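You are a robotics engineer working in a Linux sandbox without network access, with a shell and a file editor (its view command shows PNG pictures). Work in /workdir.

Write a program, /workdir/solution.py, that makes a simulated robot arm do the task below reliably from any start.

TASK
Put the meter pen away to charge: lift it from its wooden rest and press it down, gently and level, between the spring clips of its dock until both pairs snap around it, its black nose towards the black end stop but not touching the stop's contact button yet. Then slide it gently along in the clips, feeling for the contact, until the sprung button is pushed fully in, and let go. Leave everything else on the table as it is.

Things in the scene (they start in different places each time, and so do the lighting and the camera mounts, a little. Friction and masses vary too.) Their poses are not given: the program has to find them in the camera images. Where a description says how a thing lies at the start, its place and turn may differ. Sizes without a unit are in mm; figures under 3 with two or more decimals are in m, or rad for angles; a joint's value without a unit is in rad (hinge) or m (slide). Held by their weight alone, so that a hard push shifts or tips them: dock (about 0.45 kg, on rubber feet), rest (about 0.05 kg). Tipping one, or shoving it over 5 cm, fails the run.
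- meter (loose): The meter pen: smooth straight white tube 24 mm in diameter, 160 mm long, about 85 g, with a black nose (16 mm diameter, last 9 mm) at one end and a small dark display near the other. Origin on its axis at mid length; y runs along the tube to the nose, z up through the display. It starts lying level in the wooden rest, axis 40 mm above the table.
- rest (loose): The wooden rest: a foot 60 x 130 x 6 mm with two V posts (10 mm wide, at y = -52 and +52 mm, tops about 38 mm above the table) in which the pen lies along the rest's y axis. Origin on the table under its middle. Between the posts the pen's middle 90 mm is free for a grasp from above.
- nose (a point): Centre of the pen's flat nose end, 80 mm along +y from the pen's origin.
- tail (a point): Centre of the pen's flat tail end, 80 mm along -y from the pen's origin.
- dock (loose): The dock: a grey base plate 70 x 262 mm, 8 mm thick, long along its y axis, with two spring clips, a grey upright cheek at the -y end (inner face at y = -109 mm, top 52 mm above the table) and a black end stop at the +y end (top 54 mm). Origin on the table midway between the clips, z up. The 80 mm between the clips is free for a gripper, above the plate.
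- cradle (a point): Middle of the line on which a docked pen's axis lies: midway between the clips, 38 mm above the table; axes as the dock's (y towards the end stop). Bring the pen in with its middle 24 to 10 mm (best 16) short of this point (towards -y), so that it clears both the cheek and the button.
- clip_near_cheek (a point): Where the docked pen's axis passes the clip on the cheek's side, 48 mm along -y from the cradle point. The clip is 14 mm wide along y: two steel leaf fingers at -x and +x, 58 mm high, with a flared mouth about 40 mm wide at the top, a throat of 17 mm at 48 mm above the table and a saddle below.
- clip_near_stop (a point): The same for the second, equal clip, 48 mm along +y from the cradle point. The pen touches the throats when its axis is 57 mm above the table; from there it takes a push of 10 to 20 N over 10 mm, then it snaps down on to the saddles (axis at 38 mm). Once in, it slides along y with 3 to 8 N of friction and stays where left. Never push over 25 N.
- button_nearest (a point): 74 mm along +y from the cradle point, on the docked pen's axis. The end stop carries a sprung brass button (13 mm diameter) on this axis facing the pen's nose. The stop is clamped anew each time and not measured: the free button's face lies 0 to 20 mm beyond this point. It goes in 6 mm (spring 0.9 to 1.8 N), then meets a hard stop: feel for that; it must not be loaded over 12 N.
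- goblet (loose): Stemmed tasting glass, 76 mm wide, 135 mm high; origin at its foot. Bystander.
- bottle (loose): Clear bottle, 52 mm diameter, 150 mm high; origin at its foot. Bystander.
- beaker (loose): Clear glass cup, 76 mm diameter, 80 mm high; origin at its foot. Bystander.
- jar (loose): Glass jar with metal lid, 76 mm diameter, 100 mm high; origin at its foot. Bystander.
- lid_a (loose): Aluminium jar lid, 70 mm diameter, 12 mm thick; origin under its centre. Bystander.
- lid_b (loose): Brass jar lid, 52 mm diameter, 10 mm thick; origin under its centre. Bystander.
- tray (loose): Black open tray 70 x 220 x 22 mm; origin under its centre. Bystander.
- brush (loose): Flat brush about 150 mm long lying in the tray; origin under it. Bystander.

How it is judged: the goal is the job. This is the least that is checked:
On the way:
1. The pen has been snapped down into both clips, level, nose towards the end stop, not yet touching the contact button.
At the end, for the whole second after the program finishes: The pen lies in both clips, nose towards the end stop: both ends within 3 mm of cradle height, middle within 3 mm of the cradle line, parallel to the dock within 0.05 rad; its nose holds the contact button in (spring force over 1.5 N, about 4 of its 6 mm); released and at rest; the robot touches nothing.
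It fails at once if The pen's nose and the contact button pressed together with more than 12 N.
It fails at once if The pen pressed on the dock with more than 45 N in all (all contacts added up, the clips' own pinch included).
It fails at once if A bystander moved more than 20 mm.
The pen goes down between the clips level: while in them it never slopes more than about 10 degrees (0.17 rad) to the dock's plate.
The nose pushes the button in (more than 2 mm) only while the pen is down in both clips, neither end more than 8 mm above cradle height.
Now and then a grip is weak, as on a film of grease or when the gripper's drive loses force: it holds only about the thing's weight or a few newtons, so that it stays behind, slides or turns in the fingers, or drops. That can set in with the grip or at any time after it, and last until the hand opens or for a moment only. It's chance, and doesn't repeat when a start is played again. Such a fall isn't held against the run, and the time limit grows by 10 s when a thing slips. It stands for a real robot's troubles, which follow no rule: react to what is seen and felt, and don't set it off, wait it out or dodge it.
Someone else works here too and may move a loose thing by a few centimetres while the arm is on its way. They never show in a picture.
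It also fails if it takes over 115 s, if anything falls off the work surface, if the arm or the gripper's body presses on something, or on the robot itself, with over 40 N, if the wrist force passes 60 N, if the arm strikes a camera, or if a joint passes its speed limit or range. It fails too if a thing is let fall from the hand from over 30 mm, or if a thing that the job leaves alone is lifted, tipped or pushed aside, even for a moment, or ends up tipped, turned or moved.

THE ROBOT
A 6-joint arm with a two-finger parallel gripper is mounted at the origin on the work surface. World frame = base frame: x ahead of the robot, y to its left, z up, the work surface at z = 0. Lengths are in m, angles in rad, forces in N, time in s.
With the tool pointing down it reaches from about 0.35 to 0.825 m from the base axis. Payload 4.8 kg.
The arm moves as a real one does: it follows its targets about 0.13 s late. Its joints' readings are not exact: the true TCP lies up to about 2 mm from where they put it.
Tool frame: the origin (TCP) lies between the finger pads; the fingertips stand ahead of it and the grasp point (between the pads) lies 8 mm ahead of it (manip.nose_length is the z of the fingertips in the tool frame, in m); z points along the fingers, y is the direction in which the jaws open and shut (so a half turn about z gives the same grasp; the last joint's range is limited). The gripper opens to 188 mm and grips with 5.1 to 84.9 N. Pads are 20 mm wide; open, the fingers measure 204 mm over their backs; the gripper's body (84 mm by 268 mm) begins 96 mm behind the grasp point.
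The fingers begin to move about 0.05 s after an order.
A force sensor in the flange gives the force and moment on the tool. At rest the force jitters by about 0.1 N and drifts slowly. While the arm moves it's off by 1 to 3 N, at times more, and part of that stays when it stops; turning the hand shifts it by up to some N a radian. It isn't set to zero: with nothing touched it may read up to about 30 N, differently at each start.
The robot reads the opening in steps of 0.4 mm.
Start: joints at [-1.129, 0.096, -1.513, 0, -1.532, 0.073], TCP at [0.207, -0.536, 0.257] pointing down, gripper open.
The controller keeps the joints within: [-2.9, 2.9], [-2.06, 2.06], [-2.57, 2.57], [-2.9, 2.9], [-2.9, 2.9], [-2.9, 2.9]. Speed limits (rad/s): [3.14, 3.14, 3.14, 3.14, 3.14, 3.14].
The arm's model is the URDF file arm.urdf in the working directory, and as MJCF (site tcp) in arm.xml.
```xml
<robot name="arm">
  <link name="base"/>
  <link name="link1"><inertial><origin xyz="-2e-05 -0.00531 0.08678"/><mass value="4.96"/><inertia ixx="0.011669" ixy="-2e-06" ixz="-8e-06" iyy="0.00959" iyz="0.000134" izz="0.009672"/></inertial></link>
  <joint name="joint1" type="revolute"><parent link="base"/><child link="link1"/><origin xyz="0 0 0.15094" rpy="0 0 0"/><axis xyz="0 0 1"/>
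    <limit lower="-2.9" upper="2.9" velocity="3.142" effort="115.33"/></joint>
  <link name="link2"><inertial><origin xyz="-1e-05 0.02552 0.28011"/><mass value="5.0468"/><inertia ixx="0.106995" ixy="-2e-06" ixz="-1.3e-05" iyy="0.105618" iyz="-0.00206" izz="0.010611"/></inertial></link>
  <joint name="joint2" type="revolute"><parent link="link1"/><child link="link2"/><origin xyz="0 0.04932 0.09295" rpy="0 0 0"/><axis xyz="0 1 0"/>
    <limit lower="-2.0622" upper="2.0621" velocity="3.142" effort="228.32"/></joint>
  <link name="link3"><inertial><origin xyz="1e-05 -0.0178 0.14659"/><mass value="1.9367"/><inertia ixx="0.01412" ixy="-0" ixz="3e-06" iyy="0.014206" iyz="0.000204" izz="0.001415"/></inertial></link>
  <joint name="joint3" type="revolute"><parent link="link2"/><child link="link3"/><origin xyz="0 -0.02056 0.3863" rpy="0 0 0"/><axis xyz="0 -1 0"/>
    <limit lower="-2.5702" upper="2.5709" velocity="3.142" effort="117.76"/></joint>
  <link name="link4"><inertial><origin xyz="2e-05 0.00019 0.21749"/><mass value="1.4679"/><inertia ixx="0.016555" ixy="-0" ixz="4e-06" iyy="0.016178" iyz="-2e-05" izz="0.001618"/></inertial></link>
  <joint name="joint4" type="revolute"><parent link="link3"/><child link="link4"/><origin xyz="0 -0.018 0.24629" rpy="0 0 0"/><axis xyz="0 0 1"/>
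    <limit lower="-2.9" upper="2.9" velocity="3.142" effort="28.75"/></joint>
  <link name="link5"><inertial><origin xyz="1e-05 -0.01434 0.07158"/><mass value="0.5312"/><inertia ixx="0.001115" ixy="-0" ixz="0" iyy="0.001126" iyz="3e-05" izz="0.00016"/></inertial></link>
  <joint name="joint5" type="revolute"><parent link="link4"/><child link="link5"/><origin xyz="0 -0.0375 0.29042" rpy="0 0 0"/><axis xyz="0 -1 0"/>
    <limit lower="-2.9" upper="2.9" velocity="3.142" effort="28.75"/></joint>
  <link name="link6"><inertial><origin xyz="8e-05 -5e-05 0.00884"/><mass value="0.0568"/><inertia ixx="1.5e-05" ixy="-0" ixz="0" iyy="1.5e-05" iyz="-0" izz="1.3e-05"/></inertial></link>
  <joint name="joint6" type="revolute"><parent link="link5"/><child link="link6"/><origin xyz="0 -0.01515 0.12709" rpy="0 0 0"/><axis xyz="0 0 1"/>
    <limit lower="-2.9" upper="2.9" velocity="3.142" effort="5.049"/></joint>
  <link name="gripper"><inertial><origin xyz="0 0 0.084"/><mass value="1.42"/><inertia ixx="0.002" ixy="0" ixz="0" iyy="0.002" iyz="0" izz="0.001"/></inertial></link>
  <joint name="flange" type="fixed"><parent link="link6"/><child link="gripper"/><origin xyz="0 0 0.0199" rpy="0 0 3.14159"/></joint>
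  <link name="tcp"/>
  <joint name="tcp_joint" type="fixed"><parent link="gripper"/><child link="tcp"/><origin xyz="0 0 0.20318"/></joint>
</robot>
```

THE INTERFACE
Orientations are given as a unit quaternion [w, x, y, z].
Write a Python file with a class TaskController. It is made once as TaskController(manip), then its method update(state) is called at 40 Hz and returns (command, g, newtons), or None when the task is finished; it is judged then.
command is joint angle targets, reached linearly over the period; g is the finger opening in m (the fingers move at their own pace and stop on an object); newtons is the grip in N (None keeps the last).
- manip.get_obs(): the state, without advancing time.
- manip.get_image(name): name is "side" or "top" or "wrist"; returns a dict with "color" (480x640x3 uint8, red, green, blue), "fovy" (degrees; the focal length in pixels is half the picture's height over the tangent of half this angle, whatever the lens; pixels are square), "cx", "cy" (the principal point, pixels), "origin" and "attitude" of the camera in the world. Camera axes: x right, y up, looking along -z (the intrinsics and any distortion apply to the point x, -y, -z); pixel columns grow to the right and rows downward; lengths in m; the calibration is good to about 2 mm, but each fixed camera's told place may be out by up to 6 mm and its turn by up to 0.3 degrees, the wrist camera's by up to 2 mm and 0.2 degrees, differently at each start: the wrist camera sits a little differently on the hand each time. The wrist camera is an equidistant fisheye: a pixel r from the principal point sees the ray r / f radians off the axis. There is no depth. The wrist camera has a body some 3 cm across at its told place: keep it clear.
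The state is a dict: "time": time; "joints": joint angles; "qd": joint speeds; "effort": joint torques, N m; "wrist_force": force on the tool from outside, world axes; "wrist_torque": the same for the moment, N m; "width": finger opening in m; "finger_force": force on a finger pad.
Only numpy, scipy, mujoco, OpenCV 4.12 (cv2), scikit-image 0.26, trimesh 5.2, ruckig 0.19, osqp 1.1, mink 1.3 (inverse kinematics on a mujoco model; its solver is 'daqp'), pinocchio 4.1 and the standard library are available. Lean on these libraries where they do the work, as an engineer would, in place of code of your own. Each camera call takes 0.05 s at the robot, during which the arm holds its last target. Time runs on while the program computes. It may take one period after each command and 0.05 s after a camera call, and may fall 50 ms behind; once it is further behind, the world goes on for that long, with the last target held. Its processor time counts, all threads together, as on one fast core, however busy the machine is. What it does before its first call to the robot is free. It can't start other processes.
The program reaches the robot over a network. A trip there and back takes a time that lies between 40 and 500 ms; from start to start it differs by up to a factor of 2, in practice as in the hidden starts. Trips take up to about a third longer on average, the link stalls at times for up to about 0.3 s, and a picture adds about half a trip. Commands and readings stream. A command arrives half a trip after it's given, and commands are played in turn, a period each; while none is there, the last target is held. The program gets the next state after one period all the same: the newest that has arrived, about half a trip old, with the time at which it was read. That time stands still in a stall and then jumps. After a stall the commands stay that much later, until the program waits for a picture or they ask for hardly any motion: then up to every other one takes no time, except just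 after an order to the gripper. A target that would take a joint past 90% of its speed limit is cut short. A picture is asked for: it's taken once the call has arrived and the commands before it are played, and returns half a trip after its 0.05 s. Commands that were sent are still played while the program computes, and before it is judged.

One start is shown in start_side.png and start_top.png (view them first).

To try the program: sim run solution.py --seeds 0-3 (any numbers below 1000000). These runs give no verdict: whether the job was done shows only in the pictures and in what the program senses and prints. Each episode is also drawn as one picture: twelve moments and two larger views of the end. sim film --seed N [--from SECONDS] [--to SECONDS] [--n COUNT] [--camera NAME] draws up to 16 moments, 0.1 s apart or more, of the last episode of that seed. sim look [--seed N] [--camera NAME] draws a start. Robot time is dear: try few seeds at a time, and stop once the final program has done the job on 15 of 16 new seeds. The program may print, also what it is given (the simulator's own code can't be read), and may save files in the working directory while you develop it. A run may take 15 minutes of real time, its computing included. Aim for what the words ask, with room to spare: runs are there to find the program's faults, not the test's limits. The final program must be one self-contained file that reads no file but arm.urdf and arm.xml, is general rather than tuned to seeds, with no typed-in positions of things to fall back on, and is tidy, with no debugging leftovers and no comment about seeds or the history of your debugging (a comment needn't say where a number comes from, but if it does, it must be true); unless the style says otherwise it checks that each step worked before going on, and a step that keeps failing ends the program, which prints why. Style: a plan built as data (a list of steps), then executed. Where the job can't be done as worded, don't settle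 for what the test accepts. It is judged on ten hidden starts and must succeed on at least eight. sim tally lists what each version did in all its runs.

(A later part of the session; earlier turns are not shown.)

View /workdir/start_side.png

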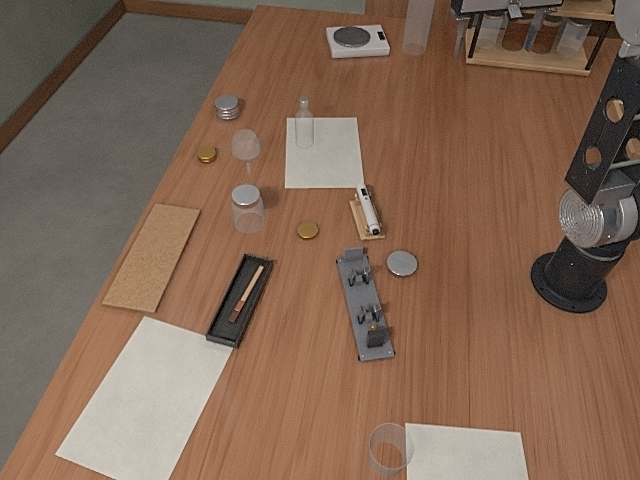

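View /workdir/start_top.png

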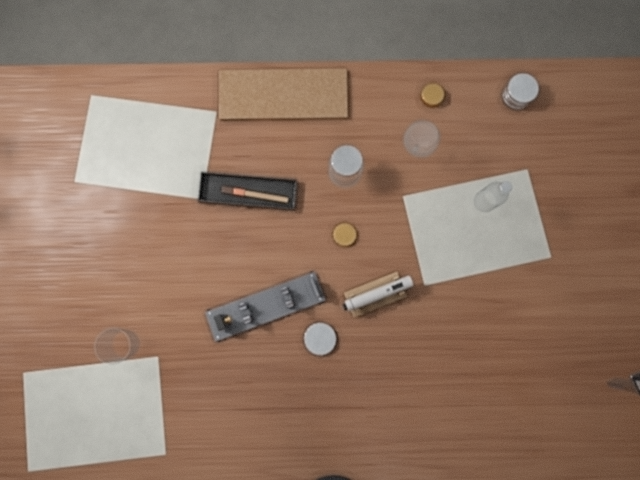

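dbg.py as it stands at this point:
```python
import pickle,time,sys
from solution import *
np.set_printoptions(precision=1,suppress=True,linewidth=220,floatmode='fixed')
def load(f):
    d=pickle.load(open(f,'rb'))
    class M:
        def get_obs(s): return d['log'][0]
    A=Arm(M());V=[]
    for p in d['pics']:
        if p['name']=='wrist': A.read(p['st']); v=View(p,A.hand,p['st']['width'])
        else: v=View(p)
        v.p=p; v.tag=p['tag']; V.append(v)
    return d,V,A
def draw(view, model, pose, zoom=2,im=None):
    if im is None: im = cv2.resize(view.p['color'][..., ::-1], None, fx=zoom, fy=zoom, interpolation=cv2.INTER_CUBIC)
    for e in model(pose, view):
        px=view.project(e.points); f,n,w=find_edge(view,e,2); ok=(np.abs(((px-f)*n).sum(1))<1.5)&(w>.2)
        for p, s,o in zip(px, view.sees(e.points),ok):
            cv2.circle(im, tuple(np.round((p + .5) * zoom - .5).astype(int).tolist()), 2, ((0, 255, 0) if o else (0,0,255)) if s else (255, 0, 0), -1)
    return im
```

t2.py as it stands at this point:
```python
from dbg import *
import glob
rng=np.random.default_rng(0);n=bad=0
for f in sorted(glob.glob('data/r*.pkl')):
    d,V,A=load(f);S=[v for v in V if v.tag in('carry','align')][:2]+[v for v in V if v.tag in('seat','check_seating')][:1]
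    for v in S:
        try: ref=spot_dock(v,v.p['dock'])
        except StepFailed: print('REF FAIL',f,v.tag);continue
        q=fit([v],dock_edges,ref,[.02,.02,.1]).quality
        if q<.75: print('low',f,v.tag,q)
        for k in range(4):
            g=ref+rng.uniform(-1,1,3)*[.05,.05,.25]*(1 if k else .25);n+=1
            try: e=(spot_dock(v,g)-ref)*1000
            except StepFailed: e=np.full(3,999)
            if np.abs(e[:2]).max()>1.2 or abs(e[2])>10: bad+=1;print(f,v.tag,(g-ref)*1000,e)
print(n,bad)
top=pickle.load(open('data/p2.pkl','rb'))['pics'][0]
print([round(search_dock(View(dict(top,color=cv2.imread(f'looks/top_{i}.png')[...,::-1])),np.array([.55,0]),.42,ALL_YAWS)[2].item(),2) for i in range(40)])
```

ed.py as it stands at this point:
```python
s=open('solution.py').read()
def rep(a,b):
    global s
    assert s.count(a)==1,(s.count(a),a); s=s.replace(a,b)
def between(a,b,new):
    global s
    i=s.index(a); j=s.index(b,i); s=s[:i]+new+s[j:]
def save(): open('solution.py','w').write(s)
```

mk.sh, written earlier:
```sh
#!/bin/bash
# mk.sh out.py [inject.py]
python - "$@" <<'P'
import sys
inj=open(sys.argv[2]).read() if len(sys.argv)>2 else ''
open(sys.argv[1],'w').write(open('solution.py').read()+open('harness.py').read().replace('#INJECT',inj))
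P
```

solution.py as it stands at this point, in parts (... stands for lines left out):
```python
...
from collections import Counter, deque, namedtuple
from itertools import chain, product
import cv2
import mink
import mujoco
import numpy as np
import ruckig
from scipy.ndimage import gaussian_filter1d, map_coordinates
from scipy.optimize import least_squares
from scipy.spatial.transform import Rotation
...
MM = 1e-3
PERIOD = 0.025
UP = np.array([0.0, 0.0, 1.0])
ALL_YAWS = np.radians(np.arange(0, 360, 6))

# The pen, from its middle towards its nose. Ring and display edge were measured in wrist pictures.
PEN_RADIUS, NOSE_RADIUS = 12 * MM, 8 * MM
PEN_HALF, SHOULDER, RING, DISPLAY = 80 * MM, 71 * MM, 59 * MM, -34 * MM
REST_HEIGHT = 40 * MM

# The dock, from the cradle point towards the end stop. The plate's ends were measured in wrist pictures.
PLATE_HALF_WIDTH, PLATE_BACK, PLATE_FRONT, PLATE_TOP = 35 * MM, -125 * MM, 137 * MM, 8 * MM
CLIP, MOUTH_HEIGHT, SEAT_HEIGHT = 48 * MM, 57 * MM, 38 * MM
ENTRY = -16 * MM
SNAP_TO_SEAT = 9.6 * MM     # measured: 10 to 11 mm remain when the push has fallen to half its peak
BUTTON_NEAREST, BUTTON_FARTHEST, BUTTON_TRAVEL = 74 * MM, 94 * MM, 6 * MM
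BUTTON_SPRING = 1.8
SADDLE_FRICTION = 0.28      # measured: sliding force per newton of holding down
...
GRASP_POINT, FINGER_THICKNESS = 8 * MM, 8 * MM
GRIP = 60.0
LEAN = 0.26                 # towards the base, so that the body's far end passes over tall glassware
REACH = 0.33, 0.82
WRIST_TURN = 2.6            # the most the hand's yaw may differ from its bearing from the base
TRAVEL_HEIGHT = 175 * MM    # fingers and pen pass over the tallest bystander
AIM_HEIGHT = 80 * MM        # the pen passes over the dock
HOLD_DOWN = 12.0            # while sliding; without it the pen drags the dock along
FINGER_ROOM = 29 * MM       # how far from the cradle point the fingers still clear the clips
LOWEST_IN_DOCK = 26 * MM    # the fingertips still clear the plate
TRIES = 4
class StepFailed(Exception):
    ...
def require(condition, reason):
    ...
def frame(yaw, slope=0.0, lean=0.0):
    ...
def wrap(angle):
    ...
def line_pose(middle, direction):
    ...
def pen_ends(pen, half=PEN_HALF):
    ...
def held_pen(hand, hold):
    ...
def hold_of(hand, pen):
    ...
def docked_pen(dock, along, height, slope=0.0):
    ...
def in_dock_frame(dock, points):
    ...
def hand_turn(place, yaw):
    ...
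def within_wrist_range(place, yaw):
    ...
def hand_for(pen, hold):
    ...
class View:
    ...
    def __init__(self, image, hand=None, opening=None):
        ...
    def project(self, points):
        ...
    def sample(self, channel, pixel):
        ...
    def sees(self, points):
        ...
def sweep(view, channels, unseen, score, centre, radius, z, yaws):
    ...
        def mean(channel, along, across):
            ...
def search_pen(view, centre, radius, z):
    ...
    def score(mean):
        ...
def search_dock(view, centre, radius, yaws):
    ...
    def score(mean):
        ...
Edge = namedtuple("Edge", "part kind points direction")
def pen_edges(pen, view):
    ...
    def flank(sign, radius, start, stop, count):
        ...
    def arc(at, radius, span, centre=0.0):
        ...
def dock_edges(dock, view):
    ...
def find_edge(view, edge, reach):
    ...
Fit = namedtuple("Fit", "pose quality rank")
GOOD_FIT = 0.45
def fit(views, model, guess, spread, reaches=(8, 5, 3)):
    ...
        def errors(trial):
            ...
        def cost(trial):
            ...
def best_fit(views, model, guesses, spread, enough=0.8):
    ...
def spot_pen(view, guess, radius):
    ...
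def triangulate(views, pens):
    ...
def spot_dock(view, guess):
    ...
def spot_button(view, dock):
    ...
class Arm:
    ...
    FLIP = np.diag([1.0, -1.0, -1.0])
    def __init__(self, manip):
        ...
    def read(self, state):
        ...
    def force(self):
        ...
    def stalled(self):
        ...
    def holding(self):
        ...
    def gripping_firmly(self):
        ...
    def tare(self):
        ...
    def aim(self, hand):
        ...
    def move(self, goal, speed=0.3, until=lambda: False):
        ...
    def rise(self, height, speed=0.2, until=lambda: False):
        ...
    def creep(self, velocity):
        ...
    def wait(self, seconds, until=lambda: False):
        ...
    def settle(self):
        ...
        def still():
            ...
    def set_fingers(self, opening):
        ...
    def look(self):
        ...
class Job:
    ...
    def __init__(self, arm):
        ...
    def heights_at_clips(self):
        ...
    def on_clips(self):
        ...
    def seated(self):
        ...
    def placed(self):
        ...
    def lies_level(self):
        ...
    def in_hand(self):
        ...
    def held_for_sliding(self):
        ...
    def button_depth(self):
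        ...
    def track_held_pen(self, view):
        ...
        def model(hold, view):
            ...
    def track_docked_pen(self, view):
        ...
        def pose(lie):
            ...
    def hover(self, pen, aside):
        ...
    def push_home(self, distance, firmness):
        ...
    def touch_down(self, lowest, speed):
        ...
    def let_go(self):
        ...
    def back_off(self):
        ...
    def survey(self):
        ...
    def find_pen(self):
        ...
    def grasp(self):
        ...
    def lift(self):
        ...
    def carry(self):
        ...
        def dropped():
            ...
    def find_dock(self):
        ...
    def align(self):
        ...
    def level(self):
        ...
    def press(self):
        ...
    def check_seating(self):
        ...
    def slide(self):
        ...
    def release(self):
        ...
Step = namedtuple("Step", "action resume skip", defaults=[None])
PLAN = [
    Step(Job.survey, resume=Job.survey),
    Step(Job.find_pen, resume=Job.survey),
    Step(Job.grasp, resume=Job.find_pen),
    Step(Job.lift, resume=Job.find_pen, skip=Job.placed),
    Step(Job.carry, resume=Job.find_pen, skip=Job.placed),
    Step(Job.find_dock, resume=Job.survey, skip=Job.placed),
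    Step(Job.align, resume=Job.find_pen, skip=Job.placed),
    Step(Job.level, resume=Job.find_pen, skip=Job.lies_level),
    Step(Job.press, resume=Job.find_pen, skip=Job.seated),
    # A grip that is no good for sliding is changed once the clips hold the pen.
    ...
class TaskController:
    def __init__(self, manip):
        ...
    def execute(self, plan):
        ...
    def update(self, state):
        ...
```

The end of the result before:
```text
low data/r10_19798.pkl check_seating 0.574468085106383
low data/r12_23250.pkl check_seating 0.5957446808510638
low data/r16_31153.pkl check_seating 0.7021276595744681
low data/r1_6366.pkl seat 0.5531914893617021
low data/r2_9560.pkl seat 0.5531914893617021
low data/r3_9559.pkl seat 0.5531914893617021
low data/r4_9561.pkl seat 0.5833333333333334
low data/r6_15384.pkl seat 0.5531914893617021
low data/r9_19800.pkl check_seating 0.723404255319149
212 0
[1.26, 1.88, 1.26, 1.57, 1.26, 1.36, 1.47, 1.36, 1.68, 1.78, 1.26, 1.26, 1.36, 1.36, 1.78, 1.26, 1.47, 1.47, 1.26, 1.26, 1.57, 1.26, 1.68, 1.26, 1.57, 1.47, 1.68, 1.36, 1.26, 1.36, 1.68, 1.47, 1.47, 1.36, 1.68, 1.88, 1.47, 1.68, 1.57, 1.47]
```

```bash
cd /workdir; cat > t2.py <<'E'
from dbg import *
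import glob
for f in sorted(glob.glob('data/r*.pkl')):
    d,V,A=load(f);out=[]
    for v in [v for v in V if v.tag in('carry',)][:1]+[v for v in V if v.tag in('align',)][-1:]+[v for v in V if v.tag in('seat','check_seating')][:1]+[v for v in V if v.tag in('release',)][:1]:
        ref=spot_dock(v,v.p['dock']);r=[]
        for e in dock_edges(ref,v)[:2]:
            p,n,w=find_edge(v,e,5);px=v.project(e.points);s=v.sees(e.points)&(w>.5)
            sc=np.linalg.norm(v.project(e.points+MM*e.direction)-px,axis=1)
            r.append(np.median((((p-px)*n).sum(1)/sc)[s]))
        out.append(sum(r))
    print(f,np.array(out))
E
python t2.py
```

```text
data/r0_6367.pkl [-0.0 -0.8 -1.0]
data/r10_19798.pkl [-0.7 -1.3 -1.6 -1.3]
data/r11_23252.pkl [ 0.2 -0.6 -0.3 -0.4]
data/r12_23250.pkl [-1.3 -2.0 -2.2 -2.0]
data/r13_23248.pkl [ 0.7 -0.8 -1.0 -0.7]
data/r14_27836.pkl [-0.4 -0.7 -0.6 -0.6]
data/r15_29298.pkl [0.0]
data/r16_31153.pkl [-1.9 -2.0 -1.6]
data/r17_549.pkl [-0.1 -0.7 -1.1 -0.6]
data/r1_6366.pkl [-2.1 -1.6 -1.9]
data/r2_9560.pkl [-0.4 -1.4 -2.3 -1.9]
data/r3_9559.pkl [-1.7 -2.1 -2.5]
data/r4_9561.pkl [-0.7 -1.5 -1.6]
data/r5_15386.pkl [-0.2 -0.9 -1.3 -0.8]
data/r6_15384.pkl [-1.6 -2.2 -2.5 -1.9]
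data/r7_15390.pkl [ 0.4 -0.1 -0.5 -0.2]
data/r8_19796.pkl [ 0.3 -0.1 -0.2 -0.3]
data/r9_19800.pkl [-0.5 -1.1 -1.4 -1.0]
```

```bash
cd /workdir; python - <<'E'
from ed import *
rep("PLATE_TOP = 35 * MM,","PLATE_TOP = 34.4 * MM,")
rep("The plate's ends were measured in wrist pictures.","The plate's outline is as measured in wrist pictures.")
save()
E
t(){ (cat inj.py; echo "KIND,WHERE,AT='$2','$3',$4") > i_$1.py; ./mk.sh test_$1.py i_$1.py; sim run test_$1.py --seeds $1 > o_$1.txt 2>&1; }
t 13 drop align 12; t 21 weak press 100; t 23 drop carry 20; t 31 drop lift 75; cat o_13.txt o_21.txt o_23.txt o_31.txt | cut -c1-210
```

```text
seed 13: ran (54.94 s, 4.19 s of it while the program computed)
  peaks (forces smoothed over 0.04 s; joint_speed as a share of its limit): {'wrist_N': 12.77, 'joint_speed': 0.63}; upsets: ['dock was moved 32 mm at 16.9 s']
  printed:
      survey 0.0-0.0 pen [ 643.5 -110.8   41.2 2412.7   -3.0] hold None 
      find_pen 0.0-8.2 pen [ 639.9 -111.7   40.0 2408.8    0.0] hold None 
      grasp 8.2-13.6 pen [ 639.9 -111.7   40.0 2408.8    0.0] hold [-1.2 -3.0 -1.0 -2.8 -0.1] 
      lift 13.6-16.1 pen [ 642.6 -110.3   60.7 2405.9    0.6] hold [-1.2 -3.0 -1.0 -3.0 -0.3] 
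      carry 16.1-18.5 pen [ 526.5  150.5   12.0 1362.8    0.0] hold [-1.2 -3.0 -1.0 -3.0 -0.3] 
      find_dock 18.5-19.0 pen [ 526.5  150.5   12.0 1362.8    0.0] hold [-1.2 -3.0 -1.0 -3.0 -0.3] 
      align 19.0-21.4 pen [ 526.5  150.5   12.0 1362.8    0.0] hold [-1.2 -3.0 -1.0 -3.0 -0.3] dock [ 513.7  133.4 1396.4]
    21.4 s: align failed: the pen is no longer in the hand
      find_pen 23.1-28.3 pen [ 512.4  119.6   57.0 1400.5    0.0] hold [-1.2 -3.0 -1.0 -3.0 -0.3] 
      grasp 28.3-34.4 pen [ 512.4  119.6   57.0 1400.5    0.0] hold [-1.5 -3.0 -1.1  0.6 -0.1] 
      press 34.4-38.7 pen [ 512.4  119.6   57.0 1400.5    0.0] hold [-1.5 -3.0 -1.1  0.6 -0.1] 
      check_seating 38.7-39.6 pen [ 512.1  117.7   38.2 1406.6    2.5] hold [-1.5 -3.0 -1.1  0.6 -0.1] dock [ 514.3  132.3 1406.6] button 74.9 depth -9.6 fr 4.0 F [-0.9  0.3 -3.6]
      slide 39.6-50.2 pen [ 514.1  134.4   38.1 1401.7    0.3] hold [-1.5 -3.0 -1.1  0.6 -0.1] dock [ 513.9  133.2 1401.7] button 74.9 depth 6.3 fr 2.2 F [-7.7  0.7 11.6]
      release 50.2-53.4 pen [ 514.1  134.8   38.1 1402.8    0.1] hold [-1.5 -3.0 -1.1  0.6 -0.1] dock [ 513.8  133.8 1402.8] button 74.9 depth 6.1 fr 2.2 F [-0.5  0.1 -0.7]
    53.4 s: the pen is docked, the button 6.1 mm in
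    saved r18_2109
seed 13 drawn, picture: /workdir/pics/film_22_13.png
1 run
seed 21: ran (70.87 s, 2.43 s of it while the program computed)
  peaks (forces smoothed over 0.04 s; joint_speed as a share of its limit): {'wrist_N': 14.92, 'joint_speed': 0.41}
  printed:
      survey 0.0-0.0 pen [ 658.4 -185.7   40.2 1743.1   -1.3] hold None 
      find_pen 0.0-7.6 pen [ 654.9 -190.5   40.0 1729.9    0.0] hold None 
      grasp 7.6-12.9 pen [ 654.9 -190.5   40.0 1729.9    0.0] hold [-1.2 -1.7 -1.0 -7.1  0.1] 
      lift 12.9-15.3 pen [ 656.4 -191.6   60.3 1722.4    2.2] hold [-1.2 -1.5 -1.0 -7.4  0.1] 
      carry 15.3-17.9 pen [ 573.9  140.1   12.0 1255.3    0.0] hold [-1.2 -1.5 -1.0 -7.4  0.1] 
      find_dock 17.9-18.4 pen [ 573.9  140.1   12.0 1255.3    0.0] hold [-1.2 -1.5 -1.0 -7.4  0.1] 
      align 18.4-21.2 pen [ 572.8  130.8   57.0 1280.5    0.0] hold [-1.2 -1.6 -1.0 -4.8  0.0] dock [ 577.4  146.1 1280.5]
      press 21.2-30.5 pen [ 572.8  130.8   57.0 1280.5    0.0] hold [-1.2 -1.6 -1.0 -4.8  0.0] 
      check_seating 30.5-32.4 pen [ 572.8  130.8   57.0 1280.5    0.0] hold [-1.2 -1.6 -1.0 -4.8  0.0] dock [ 577.0  147.0 1280.8]
    32.4 s: check_seating failed: the pen is not to be seen in the clips
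      find_pen 35.0-39.0 pen [ 572.2  132.5   46.1 1281.5  195.6] hold [-1.2 -1.6 -1.0 -4.8  0.0] 
      grasp 39.0-44.4 pen [ 572.2  132.5   46.1 1281.5  195.6] hold [-1.3 -1.7 -1.1 -5.0 -0.1] 
      level 44.4-47.0 pen [ 572.3  132.4   39.5 1279.6    0.0] hold [-1.3 -1.7 -1.1 -5.0 -0.1] 
      check_seating 47.0-47.9 pen [ 573.0  131.6   38.1 1285.3    1.2] hold [-1.3 -1.7 -1.1 -5.0 -0.1] dock [ 577.5  147.5 1285.3] button 87.0 depth -23.5 fr 4.0 F [-1.3  0.2 -3.3]
      slide 47.9-66.1 pen [ 582.4  165.1   37.8 1282.8   -0.2] hold [-1.3 -1.7 -1.1 -5.0 -0.1] dock [ 579.1  152.7 1282.8] button 87.0 depth 5.9 fr 1.9 F [-8.8 -0.0 13.1]
      release 66.1-69.3 pen [ 582.6  166.1   38.1 1276.5   -2.1] hold [-1.3 -1.7 -1.1 -5.0 -0.1] dock [ 578.6  153.9 1276.5] button 87.0 depth 5.8 fr 1.9 F [-0.3 -0.7  0.4]
    69.3 s: the pen is docked, the button 5.8 mm in
    saved r19_3381
seed 21 drawn, picture: /workdir/pics/film_23_21.png
1 run
seed 23: ran (94.59 s, 5.76 s of it while the program computed)
  peaks (forces smoothed over 0.04 s; joint_speed as a share of its limit): {'wrist_N': 13.23, 'joint_speed': 0.42}; upsets: ['dock was moved 27 mm at 67.0 s']
  printed:
      survey 0.0-0.0 pen [ 497.4 -358.2   40.8 1544.5   -4.9] hold None 
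      find_pen 0.0-7.5 pen [ 501.3 -355.3   40.0 1547.4    0.0] hold None 
      grasp 7.5-12.7 pen [ 501.3 -355.3   40.0 1547.4    0.0] hold [-0.5 -1.9 -1.0 -4.5  0.0] 
      lift 12.7-14.2 pen [ 502.7 -356.2   60.3 1541.5    1.8] hold [-0.6 -1.8 -1.0 -5.5  0.2] 
    14.2 s: lift failed: the grip is weak
      find_pen 21.5-25.5 pen [ 500.7 -354.5   40.0 1554.1    0.0] hold [-0.6 -1.8 -1.0 -5.5  0.2] 
      grasp 25.5-30.6 pen [ 500.7 -354.5   40.0 1554.1    0.0] hold [-0.4 -1.9 -1.0 -2.7  0.1] 
      lift 30.6-33.6 pen [ 500.5 -355.1   59.9 1550.1    1.1] hold [-0.4 -1.9 -1.0 -3.5 -0.0] 
      carry 33.6-35.3 pen [ 498.8 -297.0   12.0 1512.0    0.0] hold [-0.4 -1.9 -1.0 -3.5 -0.0] 
    35.3 s: carry failed: the pen has dropped
      find_pen 36.1-41.2 pen [ 501.3 -240.1   30.1 1464.6 -232.7] hold [-0.4 -1.9 -1.0 -3.5 -0.0] 
      grasp 41.2-49.0 pen [ 501.3 -240.1   30.1 1464.6 -232.7] hold [-0.4 -1.9 -1.0 -3.5 -0.0] 
    49.0 s: grasp failed: the grip is weak
      find_pen 50.6-54.7 pen [ 502.9 -240.6   29.9 1461.7 -236.2] hold [-0.4 -1.9 -1.0 -3.5 -0.0] 
      grasp 54.7-62.7 pen [ 502.9 -240.6   29.9 1461.7 -236.2] hold [ 0.1 -2.2 -1.0 -2.8  0.0] 
      lift 62.7-65.8 pen [ 503.1 -240.8   49.8 1458.9 -235.4] hold [ 0.1 -2.3 -1.1 -2.4  0.2] 
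      carry 65.8-68.4 pen [ 497.0  153.2   12.0 1257.0    0.0] hold [ 0.1 -2.3 -1.1 -2.4  0.2] 
      find_dock 68.4-68.8 pen [ 497.0  153.2   12.0 1257.0    0.0] hold [ 0.1 -2.3 -1.1 -2.4  0.2] 
      align 68.8-72.2 pen [ 523.9  170.1   57.0 1294.9    0.0] hold [ 0.1 -1.8 -1.2 -2.6  0.4] dock [ 528.3  185.5 1294.9]
      press 72.2-77.5 pen [ 523.9  170.1   57.0 1294.9    0.0] hold [ 0.1 -1.8 -1.2 -2.6  0.4] 
      check_seating 77.5-78.2 pen [ 524.8  168.9   38.3 1296.9    1.1] hold [ 0.1 -1.8 -1.2 -2.6  0.4] dock [ 529.1  185.4 1296.9] button 86.7 depth -23.7 fr 4.0 F [-0.9  0.7 -2.3]
      slide 78.2-90.1 pen [ 532.6  197.8   38.2 1295.0   -1.1] hold [ 0.1 -1.8 -1.2 -2.6  0.4] dock [ 528.9  185.4 1295.0] button 86.7 depth 6.2 fr 1.1 F [-7.8  0.7 12.3]
      release 90.1-93.1 pen [ 532.5  198.2   38.2 1297.4    0.1] hold [ 0.1 -1.8 -1.2 -2.6  0.4] dock [ 528.9  185.9 1297.4] button 86.7 depth 6.1 fr 1.1 F [-0.1  0.1  1.4]
    93.1 s: the pen is docked, the button 6.1 mm in
    saved r20_4752
seed 23 drawn, picture: /workdir/pics/film_24_23.png
1 run
seed 31: ran (61.38 s, 5.04 s of it while the program computed)
  peaks (forces smoothed over 0.04 s; joint_speed as a share of its limit): {'wrist_N': 12.5, 'joint_speed': 0.35}; upsets: ['dock was moved 18 mm at 31.6 s']
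  printed:
      survey 0.0-0.0 pen [ 530.9 -338.8   40.3 1806.4   -1.7] hold None 
      find_pen 0.0-7.9 pen [ 526.8 -338.7   40.0 1806.3    0.0] hold None 
      grasp 7.9-13.0 pen [ 526.8 -338.7   40.0 1806.3    0.0] hold [ -0.7  -2.7  -1.1 -14.3   0.2] 
      lift 13.0-16.0 pen [ 529.2 -338.9   60.5 1793.0    3.7] hold [ -0.6  -2.7  -1.1 -13.1   0.1] 
      carry 16.0-16.5 pen [ 527.2 -339.4   12.0 1793.0    0.0] hold [ -0.6  -2.7  -1.1 -13.1   0.1] 
    16.5 s: carry failed: the pen has dropped
      find_pen 17.2-21.7 pen [ 524.8 -339.5   40.0 1768.1    0.0] hold [ -0.6  -2.7  -1.1 -13.1   0.1] 
      grasp 21.7-27.0 pen [ 524.8 -339.5   40.0 1768.1    0.0] hold [-0.9 -2.8 -1.1 -5.6  0.2] 
      lift 27.0-29.7 pen [ 524.7 -340.5   59.8 1761.8    2.0] hold [-0.8 -2.7 -1.0 -6.0  0.2] 
      carry 29.7-33.2 pen [ 506.8  152.7   12.0 1570.8    0.0] hold [-0.8 -2.7 -1.0 -6.0  0.2] 
      find_dock 33.2-33.5 pen [ 506.8  152.7   12.0 1570.8    0.0] hold [-0.8 -2.7 -1.0 -6.0  0.2] 
      align 33.5-36.7 pen [ 505.9  168.4   57.0 1544.7    0.0] hold [-0.6 -3.0 -1.0 -6.4  0.3] dock [ 506.3  184.4 1544.7]
      press 36.7-42.6 pen [ 505.9  168.4   57.0 1544.7    0.0] hold [-0.6 -3.0 -1.0 -6.4  0.3] 
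      check_seating 42.6-43.2 pen [ 506.3  167.3   38.0 1548.1   -0.2] hold [-0.6 -3.0 -1.0 -6.4  0.3] dock [ 506.9  184.2 1548.1] button 87.3 depth -24.2 fr 4.0 F [-0.7 -0.2 -2.0]
      slide 43.2-57.0 pen [ 506.1  198.7   37.8 1546.0   -1.2] hold [-0.6 -3.0 -1.0 -6.4  0.3] dock [ 506.3  185.9 1546.0] button 87.3 depth 5.5 fr 1.7 F [-6.3  0.2 11.7]
      release 57.0-59.9 pen [ 506.2  199.0   38.0 1543.1   -2.6] hold [-0.6 -3.0 -1.0 -6.4  0.3] dock [ 506.0  186.3 1543.1] button 87.3 depth 5.5 fr 1.7 F [ 0.1 -0.3  0.5]
    59.9 s: the pen is docked, the button 5.5 mm in
    saved r21_6569
seed 31 drawn, picture: /workdir/pics/film_25_31.png
1 run
```

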